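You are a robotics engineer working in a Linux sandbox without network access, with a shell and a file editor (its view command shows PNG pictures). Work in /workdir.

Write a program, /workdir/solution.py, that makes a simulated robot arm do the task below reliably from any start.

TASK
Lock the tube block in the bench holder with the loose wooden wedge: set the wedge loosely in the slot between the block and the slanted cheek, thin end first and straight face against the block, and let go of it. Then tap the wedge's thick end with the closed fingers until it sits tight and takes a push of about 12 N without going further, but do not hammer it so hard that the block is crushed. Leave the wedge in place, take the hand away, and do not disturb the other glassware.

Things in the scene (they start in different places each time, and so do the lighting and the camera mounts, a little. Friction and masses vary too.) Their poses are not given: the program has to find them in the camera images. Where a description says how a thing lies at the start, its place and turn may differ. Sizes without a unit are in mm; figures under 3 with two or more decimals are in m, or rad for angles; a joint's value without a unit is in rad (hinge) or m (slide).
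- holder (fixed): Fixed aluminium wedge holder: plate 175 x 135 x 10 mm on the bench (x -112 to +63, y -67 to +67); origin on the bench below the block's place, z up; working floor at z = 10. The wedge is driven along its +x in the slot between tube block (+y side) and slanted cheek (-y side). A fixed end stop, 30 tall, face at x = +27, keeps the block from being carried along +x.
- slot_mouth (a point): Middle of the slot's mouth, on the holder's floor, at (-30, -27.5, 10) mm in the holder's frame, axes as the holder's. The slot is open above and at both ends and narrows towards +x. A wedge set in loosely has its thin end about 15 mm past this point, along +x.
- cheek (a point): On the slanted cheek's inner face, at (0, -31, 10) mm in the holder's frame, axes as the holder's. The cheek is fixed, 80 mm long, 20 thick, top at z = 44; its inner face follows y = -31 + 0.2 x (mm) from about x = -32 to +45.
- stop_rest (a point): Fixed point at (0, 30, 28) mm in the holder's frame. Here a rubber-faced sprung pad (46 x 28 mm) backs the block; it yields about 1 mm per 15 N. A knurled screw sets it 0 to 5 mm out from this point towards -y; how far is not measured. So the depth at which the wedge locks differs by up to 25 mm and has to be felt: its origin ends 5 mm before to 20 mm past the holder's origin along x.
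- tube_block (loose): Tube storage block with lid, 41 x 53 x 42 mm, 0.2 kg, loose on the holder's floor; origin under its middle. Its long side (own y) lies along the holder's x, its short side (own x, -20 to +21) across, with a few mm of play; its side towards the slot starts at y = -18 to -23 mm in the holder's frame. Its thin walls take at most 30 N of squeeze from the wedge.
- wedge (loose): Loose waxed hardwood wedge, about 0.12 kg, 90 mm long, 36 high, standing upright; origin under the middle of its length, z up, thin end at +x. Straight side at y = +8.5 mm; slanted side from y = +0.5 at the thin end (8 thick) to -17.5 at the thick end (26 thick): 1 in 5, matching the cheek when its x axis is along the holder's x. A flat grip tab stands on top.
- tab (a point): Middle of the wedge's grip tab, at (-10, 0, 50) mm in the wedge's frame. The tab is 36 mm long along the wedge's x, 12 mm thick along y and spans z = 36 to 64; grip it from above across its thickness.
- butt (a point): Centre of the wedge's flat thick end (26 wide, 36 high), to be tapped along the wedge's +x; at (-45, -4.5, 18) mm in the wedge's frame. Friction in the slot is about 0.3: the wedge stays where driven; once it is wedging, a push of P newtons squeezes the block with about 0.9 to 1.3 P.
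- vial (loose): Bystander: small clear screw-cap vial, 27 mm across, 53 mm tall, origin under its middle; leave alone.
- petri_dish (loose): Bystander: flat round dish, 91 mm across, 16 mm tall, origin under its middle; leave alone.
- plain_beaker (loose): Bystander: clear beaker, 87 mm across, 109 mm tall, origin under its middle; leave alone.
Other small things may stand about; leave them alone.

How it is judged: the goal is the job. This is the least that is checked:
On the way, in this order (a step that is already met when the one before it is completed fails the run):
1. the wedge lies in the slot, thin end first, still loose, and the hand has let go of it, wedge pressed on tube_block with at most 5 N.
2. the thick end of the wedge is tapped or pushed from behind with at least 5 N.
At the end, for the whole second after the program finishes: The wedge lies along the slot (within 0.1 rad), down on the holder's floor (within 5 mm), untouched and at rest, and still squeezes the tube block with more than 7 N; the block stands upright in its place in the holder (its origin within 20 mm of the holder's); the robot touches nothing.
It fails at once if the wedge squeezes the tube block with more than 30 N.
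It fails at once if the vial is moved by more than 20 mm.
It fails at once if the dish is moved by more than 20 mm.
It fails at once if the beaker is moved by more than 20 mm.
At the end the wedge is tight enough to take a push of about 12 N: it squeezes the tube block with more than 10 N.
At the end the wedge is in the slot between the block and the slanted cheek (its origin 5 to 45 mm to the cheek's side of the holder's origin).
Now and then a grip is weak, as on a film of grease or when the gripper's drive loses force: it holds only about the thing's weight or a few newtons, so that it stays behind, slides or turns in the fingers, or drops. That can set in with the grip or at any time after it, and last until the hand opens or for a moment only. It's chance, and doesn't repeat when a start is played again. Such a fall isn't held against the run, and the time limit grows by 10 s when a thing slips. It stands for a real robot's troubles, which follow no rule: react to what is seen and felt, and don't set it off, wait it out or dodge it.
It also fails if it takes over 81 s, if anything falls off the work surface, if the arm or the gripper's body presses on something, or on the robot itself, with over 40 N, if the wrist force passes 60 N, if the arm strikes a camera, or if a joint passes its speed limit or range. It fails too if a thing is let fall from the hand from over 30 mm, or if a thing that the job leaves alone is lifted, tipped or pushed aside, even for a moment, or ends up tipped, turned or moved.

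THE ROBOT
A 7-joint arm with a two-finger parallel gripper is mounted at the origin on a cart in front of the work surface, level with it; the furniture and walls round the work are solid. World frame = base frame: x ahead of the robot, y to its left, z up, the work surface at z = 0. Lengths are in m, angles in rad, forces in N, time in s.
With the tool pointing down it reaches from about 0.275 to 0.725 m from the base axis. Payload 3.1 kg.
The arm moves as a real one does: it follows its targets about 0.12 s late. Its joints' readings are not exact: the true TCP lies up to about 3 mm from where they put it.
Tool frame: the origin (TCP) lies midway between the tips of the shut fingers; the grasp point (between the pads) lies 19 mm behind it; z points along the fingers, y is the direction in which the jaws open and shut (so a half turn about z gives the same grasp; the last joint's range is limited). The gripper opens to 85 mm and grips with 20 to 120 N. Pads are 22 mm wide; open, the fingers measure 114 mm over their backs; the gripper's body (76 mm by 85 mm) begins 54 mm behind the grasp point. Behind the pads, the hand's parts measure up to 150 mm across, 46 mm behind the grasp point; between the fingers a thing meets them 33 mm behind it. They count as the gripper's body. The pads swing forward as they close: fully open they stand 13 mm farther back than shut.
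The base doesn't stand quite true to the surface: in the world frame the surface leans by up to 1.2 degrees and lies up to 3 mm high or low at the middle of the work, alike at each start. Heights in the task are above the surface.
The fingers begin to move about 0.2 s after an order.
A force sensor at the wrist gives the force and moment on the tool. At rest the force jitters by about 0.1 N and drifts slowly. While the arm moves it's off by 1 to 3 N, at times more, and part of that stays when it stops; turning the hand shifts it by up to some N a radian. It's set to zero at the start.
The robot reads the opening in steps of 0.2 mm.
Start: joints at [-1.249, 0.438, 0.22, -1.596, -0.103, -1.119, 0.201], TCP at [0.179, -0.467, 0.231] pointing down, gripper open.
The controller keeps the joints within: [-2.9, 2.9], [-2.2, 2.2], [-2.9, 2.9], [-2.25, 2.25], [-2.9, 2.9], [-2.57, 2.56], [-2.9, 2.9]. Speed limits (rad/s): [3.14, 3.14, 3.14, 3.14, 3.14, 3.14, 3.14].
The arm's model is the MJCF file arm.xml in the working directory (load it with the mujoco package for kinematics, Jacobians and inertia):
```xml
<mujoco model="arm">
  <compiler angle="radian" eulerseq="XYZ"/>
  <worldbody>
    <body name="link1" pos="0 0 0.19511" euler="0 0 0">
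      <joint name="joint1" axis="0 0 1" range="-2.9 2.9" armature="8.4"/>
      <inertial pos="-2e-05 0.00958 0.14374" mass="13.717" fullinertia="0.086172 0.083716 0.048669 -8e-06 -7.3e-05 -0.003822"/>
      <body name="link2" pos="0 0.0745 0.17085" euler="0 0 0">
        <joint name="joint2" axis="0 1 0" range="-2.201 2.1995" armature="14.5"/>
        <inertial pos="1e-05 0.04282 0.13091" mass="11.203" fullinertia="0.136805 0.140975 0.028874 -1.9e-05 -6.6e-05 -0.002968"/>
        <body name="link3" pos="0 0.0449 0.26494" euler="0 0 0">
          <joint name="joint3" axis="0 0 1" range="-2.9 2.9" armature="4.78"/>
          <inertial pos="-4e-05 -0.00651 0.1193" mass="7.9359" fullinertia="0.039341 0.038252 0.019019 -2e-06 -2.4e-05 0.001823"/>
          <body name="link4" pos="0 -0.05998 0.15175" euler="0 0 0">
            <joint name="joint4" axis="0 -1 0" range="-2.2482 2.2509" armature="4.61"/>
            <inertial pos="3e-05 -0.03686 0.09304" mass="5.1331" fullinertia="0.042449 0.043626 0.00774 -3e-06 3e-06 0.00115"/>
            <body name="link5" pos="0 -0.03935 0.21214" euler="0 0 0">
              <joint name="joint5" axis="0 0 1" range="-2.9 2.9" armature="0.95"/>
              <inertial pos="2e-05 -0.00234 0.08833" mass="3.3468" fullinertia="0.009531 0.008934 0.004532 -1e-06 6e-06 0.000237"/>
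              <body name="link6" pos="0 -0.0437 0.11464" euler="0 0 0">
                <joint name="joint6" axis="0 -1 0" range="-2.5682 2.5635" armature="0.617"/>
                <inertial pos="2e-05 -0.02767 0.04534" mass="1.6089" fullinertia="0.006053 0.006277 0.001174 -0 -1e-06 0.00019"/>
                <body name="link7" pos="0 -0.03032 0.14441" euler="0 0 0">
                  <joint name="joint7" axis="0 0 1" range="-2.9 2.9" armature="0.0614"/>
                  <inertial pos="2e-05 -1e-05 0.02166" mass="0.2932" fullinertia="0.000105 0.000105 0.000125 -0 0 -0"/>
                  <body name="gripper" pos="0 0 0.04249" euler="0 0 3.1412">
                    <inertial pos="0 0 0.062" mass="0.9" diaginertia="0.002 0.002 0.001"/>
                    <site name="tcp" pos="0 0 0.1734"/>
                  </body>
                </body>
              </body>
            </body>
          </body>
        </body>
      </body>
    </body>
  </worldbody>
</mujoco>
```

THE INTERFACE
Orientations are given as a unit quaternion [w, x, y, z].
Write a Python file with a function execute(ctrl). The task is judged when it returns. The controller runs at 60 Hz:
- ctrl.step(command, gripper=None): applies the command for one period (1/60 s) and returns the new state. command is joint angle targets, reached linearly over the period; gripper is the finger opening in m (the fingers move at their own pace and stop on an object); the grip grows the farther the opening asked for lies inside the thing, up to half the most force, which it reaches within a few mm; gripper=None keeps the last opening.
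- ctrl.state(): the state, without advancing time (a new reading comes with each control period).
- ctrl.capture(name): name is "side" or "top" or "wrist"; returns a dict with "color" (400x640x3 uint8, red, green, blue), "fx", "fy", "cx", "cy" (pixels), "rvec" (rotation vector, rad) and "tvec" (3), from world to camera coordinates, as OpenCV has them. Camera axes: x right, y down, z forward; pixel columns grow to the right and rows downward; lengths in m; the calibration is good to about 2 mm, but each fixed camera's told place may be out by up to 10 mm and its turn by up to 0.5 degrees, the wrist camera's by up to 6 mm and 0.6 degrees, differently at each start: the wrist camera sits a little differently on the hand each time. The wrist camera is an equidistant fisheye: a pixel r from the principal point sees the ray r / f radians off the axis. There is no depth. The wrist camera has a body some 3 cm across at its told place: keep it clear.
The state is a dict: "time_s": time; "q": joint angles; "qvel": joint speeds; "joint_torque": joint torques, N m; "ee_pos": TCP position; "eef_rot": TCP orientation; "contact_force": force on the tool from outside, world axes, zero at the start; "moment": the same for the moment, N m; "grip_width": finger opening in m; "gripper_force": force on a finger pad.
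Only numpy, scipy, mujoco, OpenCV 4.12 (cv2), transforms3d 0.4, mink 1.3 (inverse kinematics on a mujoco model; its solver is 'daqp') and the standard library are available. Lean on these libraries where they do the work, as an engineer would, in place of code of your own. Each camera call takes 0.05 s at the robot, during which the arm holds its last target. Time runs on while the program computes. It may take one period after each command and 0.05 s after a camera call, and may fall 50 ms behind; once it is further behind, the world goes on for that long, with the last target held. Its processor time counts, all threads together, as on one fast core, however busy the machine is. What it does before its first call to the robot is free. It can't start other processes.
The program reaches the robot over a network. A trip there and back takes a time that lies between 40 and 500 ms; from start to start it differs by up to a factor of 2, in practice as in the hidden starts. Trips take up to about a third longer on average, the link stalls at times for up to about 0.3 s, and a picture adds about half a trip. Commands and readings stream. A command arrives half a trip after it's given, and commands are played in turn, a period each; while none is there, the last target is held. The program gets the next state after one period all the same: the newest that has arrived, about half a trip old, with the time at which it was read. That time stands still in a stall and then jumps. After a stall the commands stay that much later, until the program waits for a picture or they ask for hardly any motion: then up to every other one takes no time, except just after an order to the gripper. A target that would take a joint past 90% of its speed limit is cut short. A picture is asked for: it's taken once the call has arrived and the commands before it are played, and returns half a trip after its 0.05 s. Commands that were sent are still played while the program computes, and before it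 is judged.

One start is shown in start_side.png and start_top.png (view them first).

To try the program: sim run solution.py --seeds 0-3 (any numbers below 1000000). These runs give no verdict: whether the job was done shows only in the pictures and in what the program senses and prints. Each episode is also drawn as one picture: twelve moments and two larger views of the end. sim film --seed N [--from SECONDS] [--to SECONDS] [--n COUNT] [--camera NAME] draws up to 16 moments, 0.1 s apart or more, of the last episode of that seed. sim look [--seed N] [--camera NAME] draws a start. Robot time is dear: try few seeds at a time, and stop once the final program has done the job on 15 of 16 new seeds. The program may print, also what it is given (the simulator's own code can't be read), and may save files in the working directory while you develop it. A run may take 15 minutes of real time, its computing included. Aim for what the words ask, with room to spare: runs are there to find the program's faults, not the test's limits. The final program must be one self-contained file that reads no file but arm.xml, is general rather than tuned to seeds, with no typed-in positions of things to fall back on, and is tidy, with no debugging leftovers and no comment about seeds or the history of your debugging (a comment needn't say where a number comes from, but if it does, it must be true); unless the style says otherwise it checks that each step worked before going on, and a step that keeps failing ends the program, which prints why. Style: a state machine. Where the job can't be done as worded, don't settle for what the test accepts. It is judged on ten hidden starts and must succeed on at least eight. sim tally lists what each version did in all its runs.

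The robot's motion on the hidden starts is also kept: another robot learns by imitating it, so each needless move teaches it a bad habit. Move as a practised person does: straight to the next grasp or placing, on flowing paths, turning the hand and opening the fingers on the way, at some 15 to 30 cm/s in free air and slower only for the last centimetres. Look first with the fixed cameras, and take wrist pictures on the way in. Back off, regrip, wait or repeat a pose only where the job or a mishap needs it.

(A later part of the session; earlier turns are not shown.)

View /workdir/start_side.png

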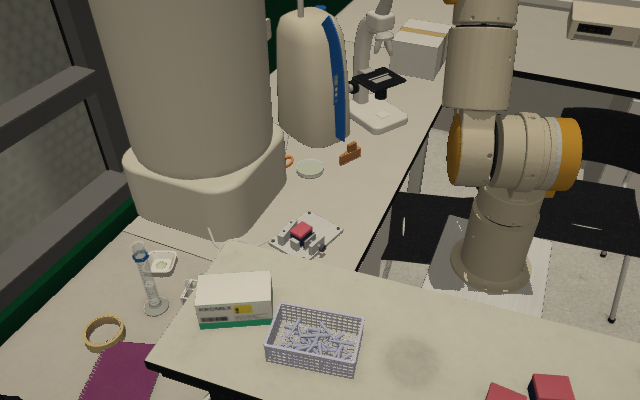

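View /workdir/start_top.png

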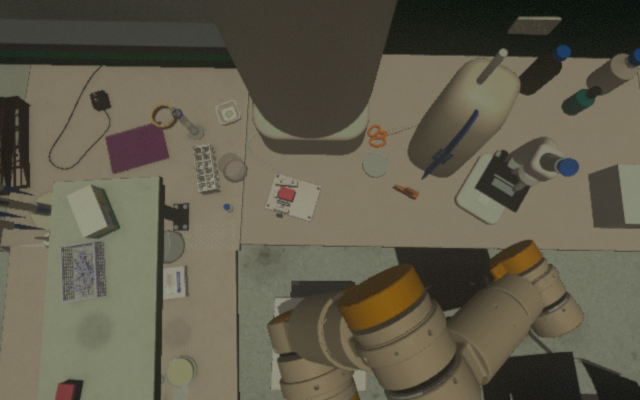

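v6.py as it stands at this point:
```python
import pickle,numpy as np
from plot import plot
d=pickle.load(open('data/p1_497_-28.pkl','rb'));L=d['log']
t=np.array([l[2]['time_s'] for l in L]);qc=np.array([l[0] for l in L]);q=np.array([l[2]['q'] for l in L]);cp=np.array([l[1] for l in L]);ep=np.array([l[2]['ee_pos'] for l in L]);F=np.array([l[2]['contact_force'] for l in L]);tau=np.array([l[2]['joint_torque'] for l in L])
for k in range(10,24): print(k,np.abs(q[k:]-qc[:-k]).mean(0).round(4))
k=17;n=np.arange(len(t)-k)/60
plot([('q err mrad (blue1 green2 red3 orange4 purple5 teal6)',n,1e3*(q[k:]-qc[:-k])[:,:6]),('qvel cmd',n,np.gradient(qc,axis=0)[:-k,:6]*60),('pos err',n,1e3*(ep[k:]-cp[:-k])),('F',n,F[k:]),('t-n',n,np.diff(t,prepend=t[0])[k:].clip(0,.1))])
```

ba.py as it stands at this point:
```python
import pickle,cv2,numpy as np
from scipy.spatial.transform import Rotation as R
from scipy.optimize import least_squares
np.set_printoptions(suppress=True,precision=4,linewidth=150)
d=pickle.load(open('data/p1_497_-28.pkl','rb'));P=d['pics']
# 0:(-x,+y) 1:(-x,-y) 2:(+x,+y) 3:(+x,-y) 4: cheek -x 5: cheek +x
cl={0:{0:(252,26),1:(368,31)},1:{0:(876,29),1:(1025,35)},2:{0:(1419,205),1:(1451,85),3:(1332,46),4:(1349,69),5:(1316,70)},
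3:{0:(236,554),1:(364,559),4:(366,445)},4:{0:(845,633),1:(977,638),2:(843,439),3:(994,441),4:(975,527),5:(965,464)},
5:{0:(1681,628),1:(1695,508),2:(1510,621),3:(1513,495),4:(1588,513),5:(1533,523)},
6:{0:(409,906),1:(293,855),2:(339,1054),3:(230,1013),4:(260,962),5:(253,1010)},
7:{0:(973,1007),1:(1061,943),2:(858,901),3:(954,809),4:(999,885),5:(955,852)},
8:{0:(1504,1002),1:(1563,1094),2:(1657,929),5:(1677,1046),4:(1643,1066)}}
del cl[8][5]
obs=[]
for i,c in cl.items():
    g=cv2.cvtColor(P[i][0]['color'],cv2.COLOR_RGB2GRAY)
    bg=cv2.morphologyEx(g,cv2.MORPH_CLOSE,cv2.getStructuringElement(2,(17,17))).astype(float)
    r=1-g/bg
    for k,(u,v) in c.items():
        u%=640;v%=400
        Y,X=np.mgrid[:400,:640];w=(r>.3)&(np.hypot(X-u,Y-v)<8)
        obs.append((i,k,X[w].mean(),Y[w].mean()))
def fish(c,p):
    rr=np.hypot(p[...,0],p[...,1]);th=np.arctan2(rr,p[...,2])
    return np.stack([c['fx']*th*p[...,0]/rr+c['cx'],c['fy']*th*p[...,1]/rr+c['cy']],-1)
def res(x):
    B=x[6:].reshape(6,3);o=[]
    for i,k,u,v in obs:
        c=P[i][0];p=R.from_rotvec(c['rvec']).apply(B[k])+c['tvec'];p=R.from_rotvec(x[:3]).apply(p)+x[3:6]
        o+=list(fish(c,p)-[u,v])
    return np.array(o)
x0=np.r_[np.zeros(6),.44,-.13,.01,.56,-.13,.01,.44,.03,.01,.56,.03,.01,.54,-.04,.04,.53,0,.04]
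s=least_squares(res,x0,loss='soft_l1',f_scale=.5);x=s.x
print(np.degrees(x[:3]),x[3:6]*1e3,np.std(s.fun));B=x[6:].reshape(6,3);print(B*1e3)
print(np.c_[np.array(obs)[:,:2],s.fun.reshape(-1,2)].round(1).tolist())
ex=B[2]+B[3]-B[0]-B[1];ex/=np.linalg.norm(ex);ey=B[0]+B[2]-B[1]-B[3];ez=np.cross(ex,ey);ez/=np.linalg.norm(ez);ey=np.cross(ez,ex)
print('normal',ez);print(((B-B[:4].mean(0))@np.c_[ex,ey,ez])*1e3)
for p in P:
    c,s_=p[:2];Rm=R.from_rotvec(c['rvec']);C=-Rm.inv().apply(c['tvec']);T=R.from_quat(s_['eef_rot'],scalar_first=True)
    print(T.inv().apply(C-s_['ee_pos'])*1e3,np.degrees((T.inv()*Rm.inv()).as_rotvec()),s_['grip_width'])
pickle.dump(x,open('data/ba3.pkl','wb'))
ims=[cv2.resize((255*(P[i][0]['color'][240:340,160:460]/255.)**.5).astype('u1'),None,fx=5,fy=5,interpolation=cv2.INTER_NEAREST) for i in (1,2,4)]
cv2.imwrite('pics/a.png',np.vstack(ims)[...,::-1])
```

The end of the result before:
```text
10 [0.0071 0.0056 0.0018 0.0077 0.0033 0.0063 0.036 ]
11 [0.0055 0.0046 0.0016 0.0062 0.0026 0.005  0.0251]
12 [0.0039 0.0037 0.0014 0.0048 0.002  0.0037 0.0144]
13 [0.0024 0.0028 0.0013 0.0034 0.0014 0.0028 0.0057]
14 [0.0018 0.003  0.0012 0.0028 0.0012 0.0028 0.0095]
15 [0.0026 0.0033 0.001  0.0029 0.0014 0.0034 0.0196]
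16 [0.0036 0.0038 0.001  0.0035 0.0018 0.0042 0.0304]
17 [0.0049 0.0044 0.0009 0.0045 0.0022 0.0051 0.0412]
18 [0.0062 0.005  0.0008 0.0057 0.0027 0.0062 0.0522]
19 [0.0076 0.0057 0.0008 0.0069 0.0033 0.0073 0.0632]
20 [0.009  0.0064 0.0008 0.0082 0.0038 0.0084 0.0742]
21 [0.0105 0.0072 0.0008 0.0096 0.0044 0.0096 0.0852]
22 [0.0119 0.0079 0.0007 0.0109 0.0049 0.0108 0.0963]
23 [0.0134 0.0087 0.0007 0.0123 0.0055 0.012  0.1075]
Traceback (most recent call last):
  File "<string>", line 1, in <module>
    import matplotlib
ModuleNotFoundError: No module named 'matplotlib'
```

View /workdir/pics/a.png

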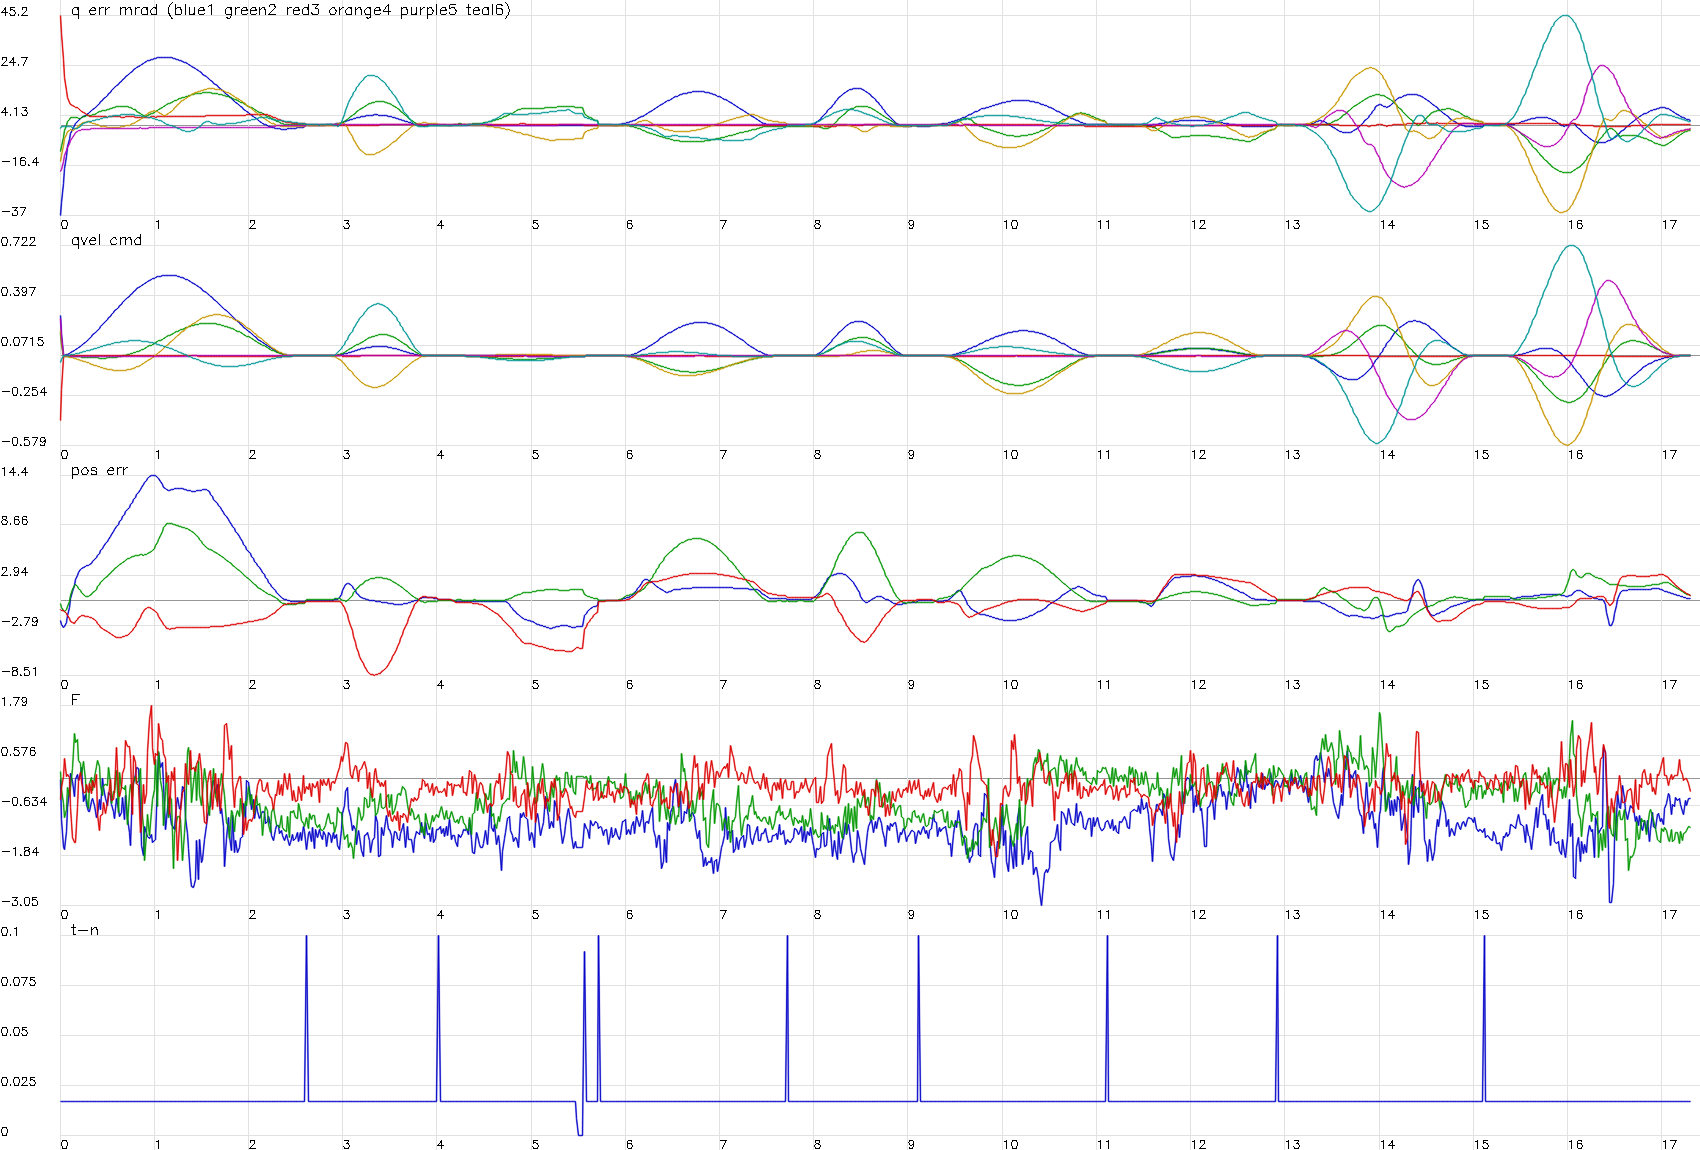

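```bash
cd /workdir; cat >> v6.py <<'E'
from scipy.ndimage import shift
N=np.arange(len(t))
qd=np.stack([np.interp(N-13.3,N,qc[:,j]) for j in range(7)],1);n=N/60;v=np.gradient(qd,axis=0)*60
plot([(f'joint {j+1} err mrad, 10*vel',n[30:],np.c_[1e3*(q-qd)[30:,j],(v[30:,j]*20).clip(-5,5)]) for j in (0,1,3,4,5,6)],H=200)
E
python v6.py >/dev/null
```

View /workdir/pics/a.png

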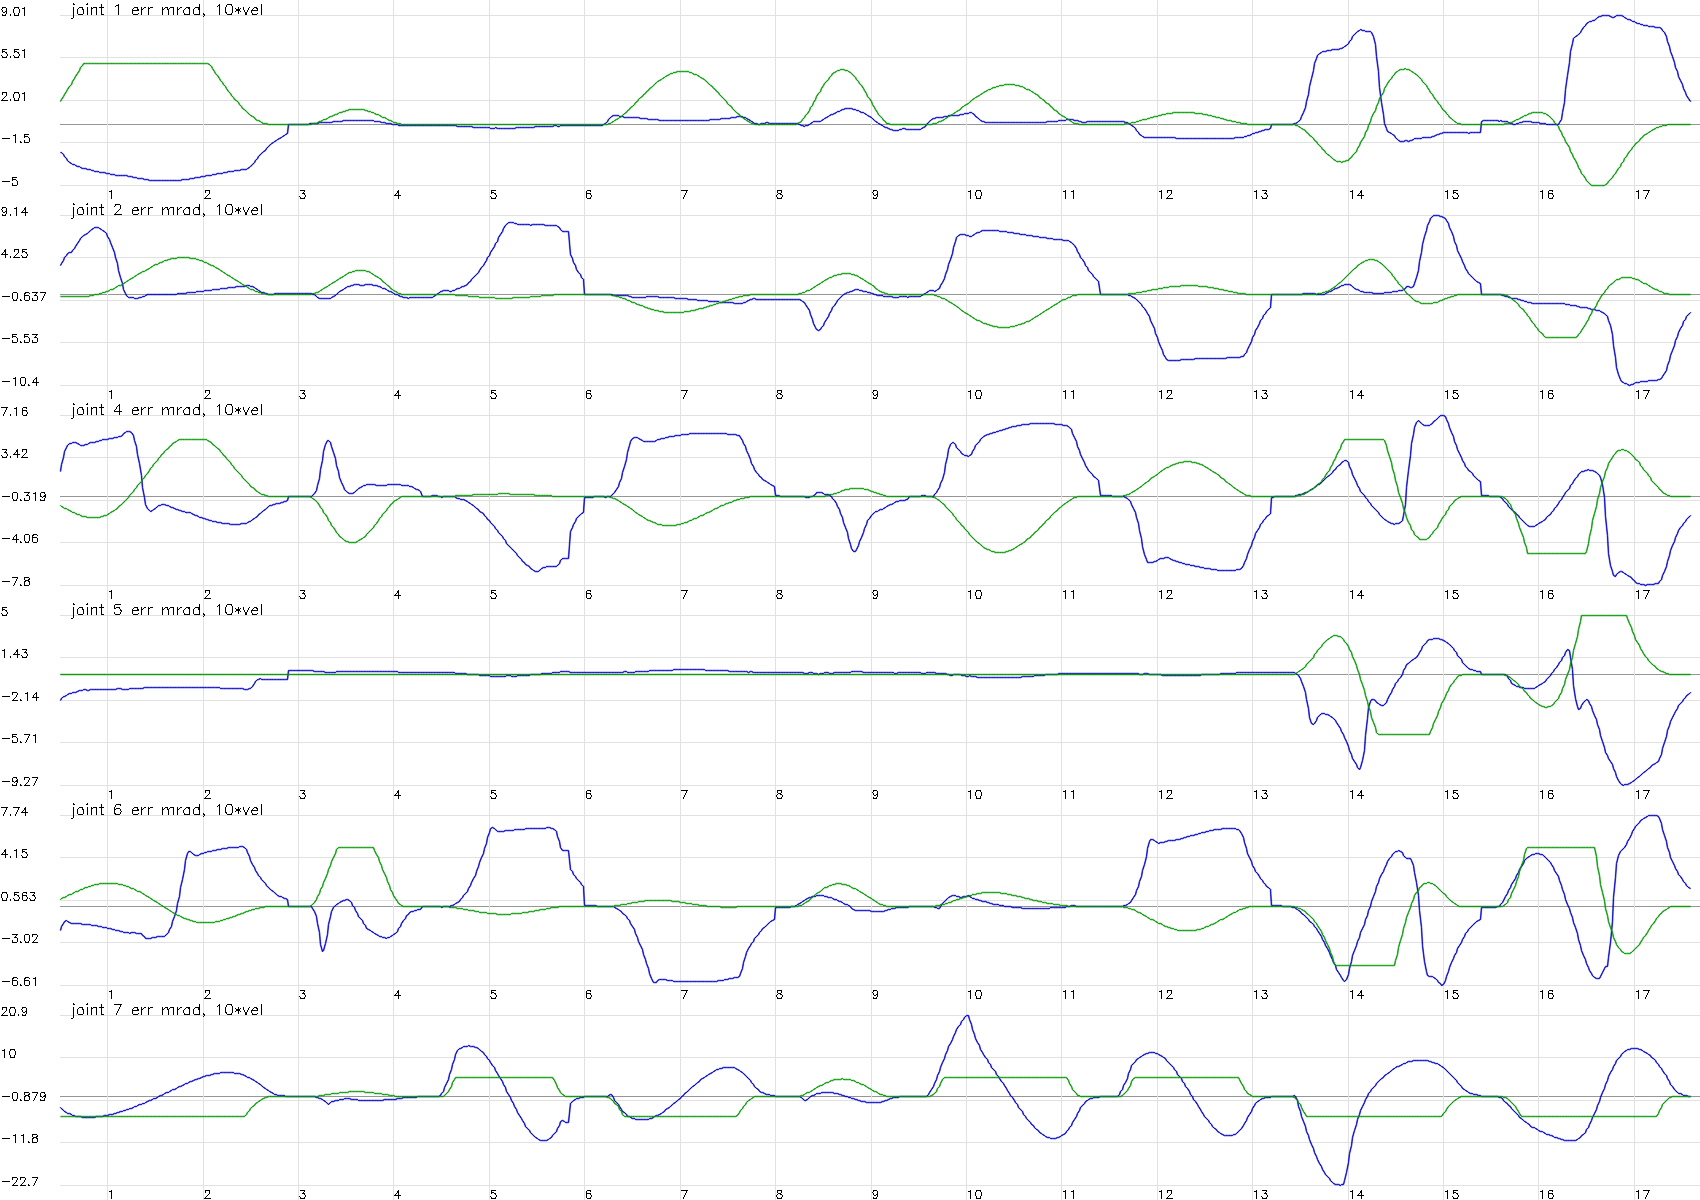

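```bash
cd /workdir; cat > v7.py <<'E'
import mujoco
exec(open('v0.py').read().split('ims=[]')[0])
d=pickle.load(open('data/p1_497_-28.pkl','rb'));P=d['pics']
m=mujoco.MjModel.from_xml_path('arm.xml');D=mujoco.MjData(m)
def circ(im,c,C,u,v,r,k,col):
    a=np.linspace(0,6.283,50)[:,None];uv=(proj(c,C+r*(np.cos(a)*u+np.sin(a)*v))+.5)*k;cv2.polylines(im,[uv.astype('i4')],False,col,1,cv2.LINE_AA)
out=[]
for i in (1,5):
  row=[]
  for c,box in ((P[i][2],(200,20,500,300)),(P[i][3],(80,0,380,280))):
    k=3;im=cv2.resize(c['color'],None,fx=k,fy=k,interpolation=cv2.INTER_CUBIC)
    D.qpos[:]=P[i][1]['q'];mujoco.mj_kinematics(m,D)
    R6=D.xmat[6].reshape(3,3);p6=D.xpos[6]
    for y in (.11,-.085): circ(im,c,p6+R6[:,1]*y,R6[:,0],R6[:,2],.05,k,(255,0,0))
    R7=D.xmat[7].reshape(3,3)
    for z in (-.06,0,.04): circ(im,c,D.xpos[7]+z*R7[:,2],R7[:,0],R7[:,1],.04,k,(0,255,0))
    for z in (.12,.3,.5,.7): circ(im,c,np.array([.815,.04,z]),np.eye(3)[0],np.eye(3)[1],.155,k,(255,255,0))
    row.append(im[box[1]*k:box[3]*k,box[0]*k:box[2]*k])
  out.append(np.hstack(row))
cv2.imwrite('pics/a.png',np.vstack(out)[...,::-1])
E
python v7.py
```

View /workdir/pics/a.png

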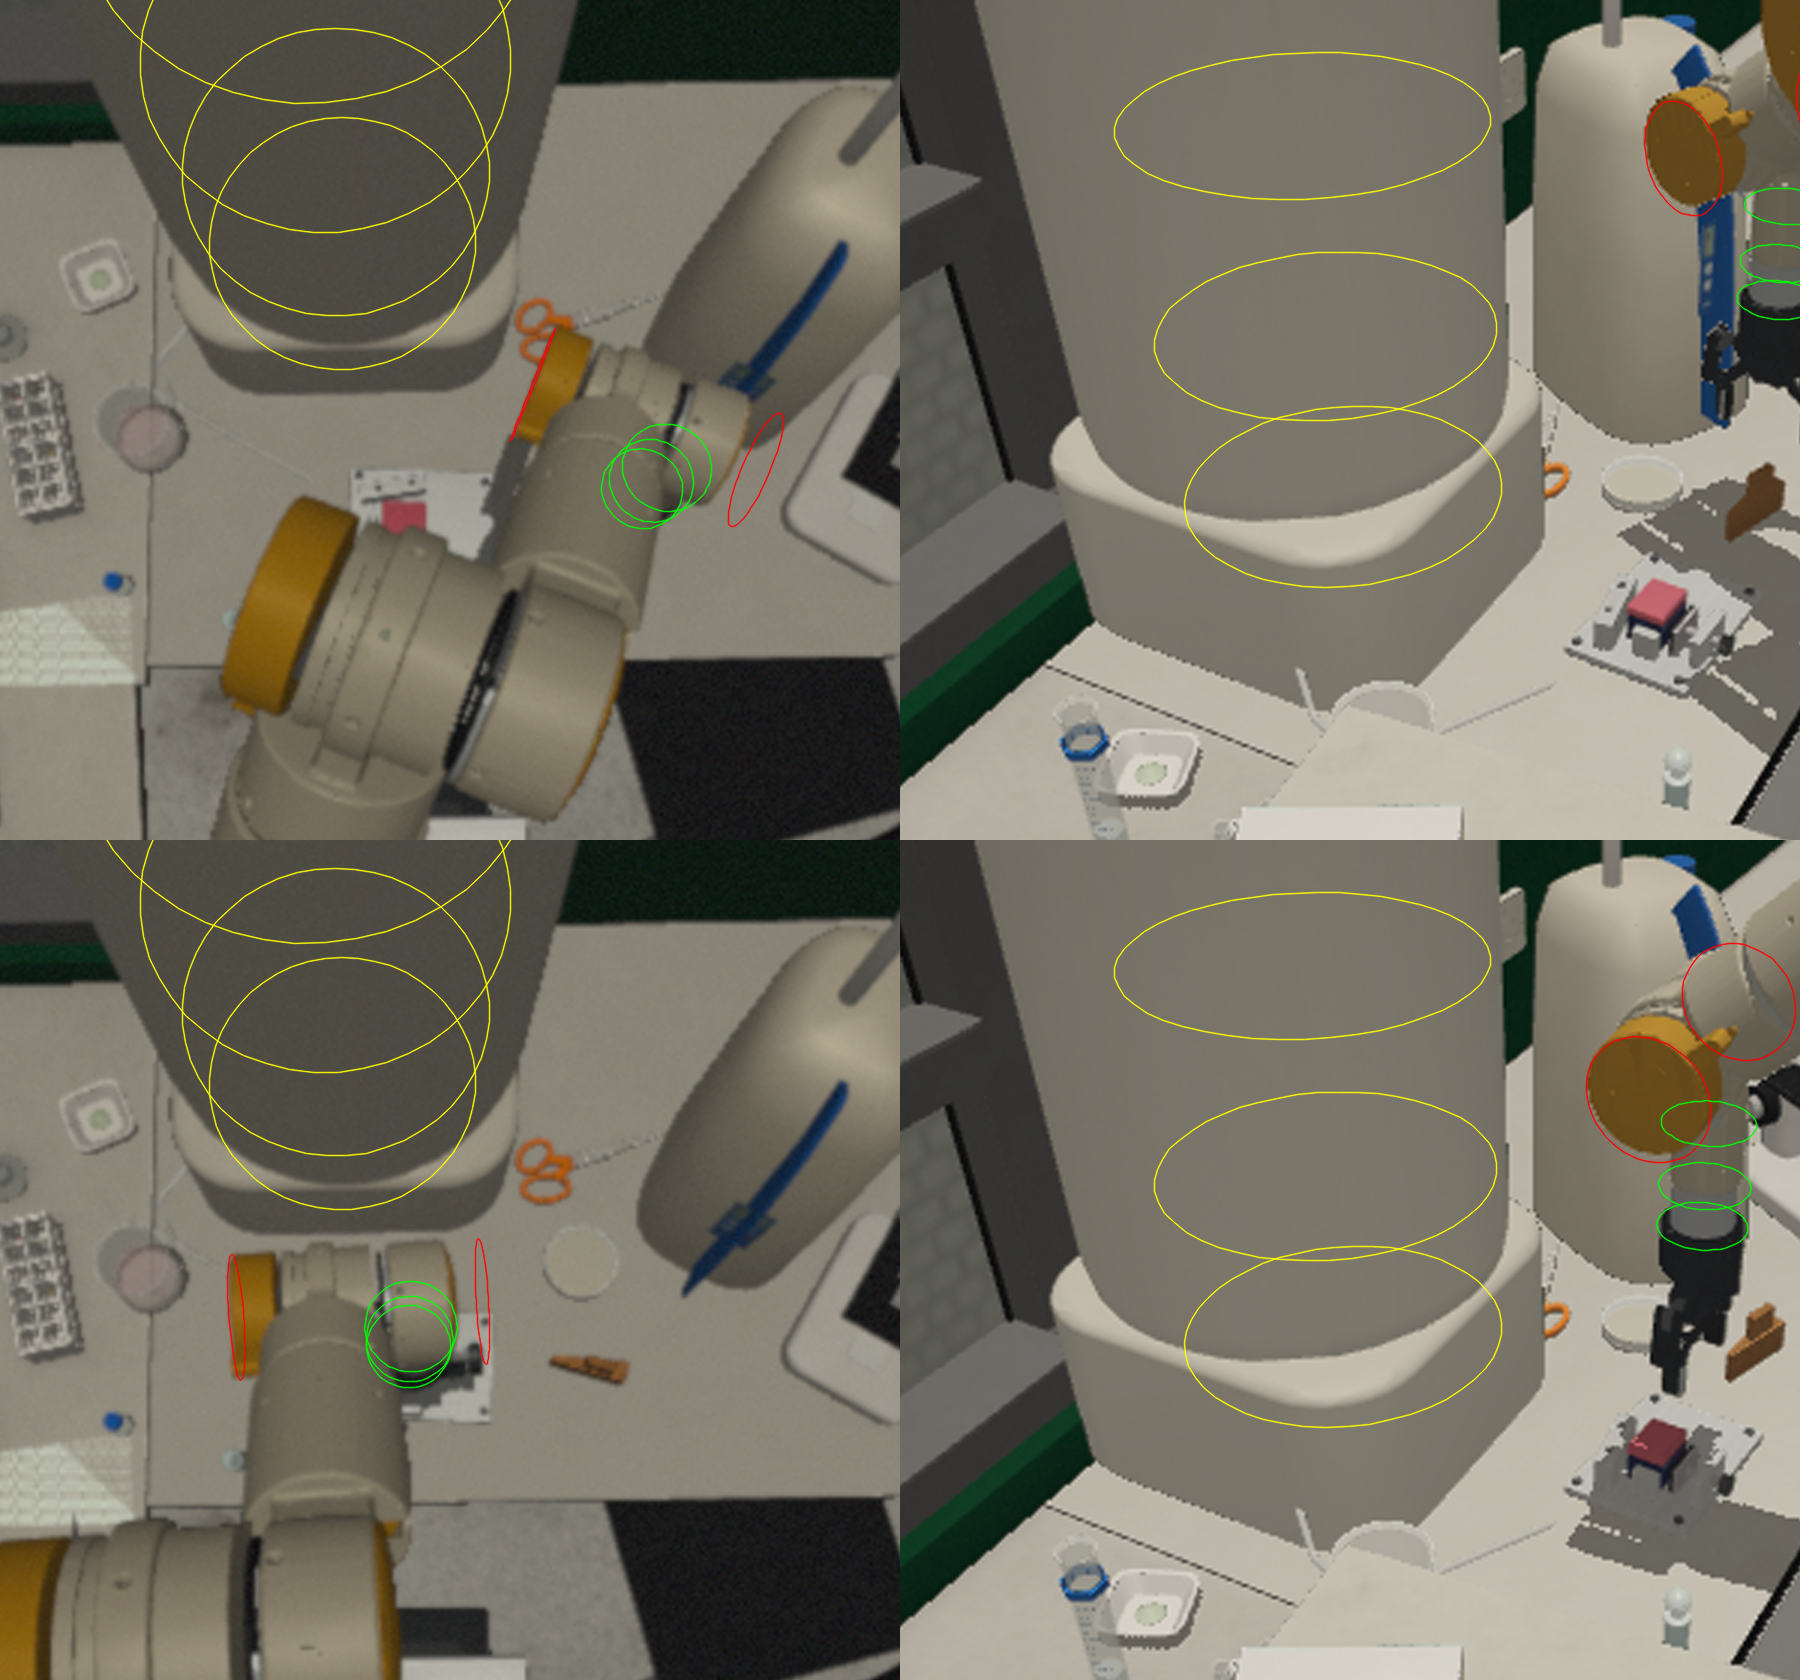

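```bash
cd /workdir; cat > v8.py <<'E'
exec(open('ba.py').read().split("print(np.degrees")[0])
def pr(i,Pw):
    c=P[i][0];p=R.from_rotvec(c['rvec']).apply(Pw)+c['tvec'];p=R.from_rotvec(x[:3]).apply(p)+x[3:6];return fish(c,p)
def orth(i,z):
    X,Y=np.meshgrid(np.arange(800,380,-1.),np.arange(-50,-650,-1.),indexing='ij')
    uv=pr(i,(np.stack([X,Y,X*0+z],-1).reshape(-1,3)*1e-3)).reshape(*X.shape,2).astype('f4')
    o=cv2.remap(P[i][0]['color'],uv[...,0],uv[...,1],cv2.INTER_CUBIC);o=(255*(o/255.)**.7).astype('u1')
    for a in range(400,800,50): cv2.line(o,(0,800-a),(600,800-a),(0,255,0));cv2.putText(o,str(a),(0,800-a),0,.4,(255,0,0))
    for a in range(-100,-650,-50): cv2.line(o,(-50-a,0),(-50-a,420),(0,255,0));cv2.putText(o,str(a),(-50-a,12),0,.4,(255,0,0))
    return o
top=np.vstack([np.hstack([orth(i,0) for i in r]) for r in ((0,1,2),(3,7,5))])
row=[]
for i,tip in ((1,-13),(2,-3.5),(4,0)):
    c,s_=P[i][:2];T=R.from_quat(s_['eef_rot'],scalar_first=True);w=s_['grip_width']*500
    k=5;im=cv2.resize((255*(c['color']/255.)**.5).astype('u1'),None,fx=k,fy=k,interpolation=cv2.INTER_NEAREST)
    for sg in (1,-1):
        for p in [(11,w,tip),(-11,w,tip),(11,w,tip-37.5),(-11,w,tip-37.5),(11,w+7.5,tip),(11,w+7.5,tip-37.5)]:
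            uv=pr(i,T.apply(np.array(p)*[1,sg,1]*1e-3)+s_['ee_pos']);cv2.drawMarker(im,tuple(((uv+.5)*k).astype(int)),(255,0,0),0,9)
    row.append(im[245*k:345*k,120*k:480*k])
cv2.imwrite('pics/a.png',top[...,::-1]);cv2.imwrite('pics/b.png',np.vstack(row)[...,::-1])
import glob
ims=[pickle.load(open(f,'rb'))['wrist']['color'][240:400,140:460] for f in sorted(glob.glob('data/p0*'))]
cv2.imwrite('pics/c.png',cv2.resize(np.vstack([np.hstack(ims[i:i+2]) for i in (0,2,4,6)]),None,fx=2,fy=2)[...,::-1])
E
python v8.py
```

View /workdir/pics/a.png

View /workdir/pics/b.png

View /workdir/pics/c.png

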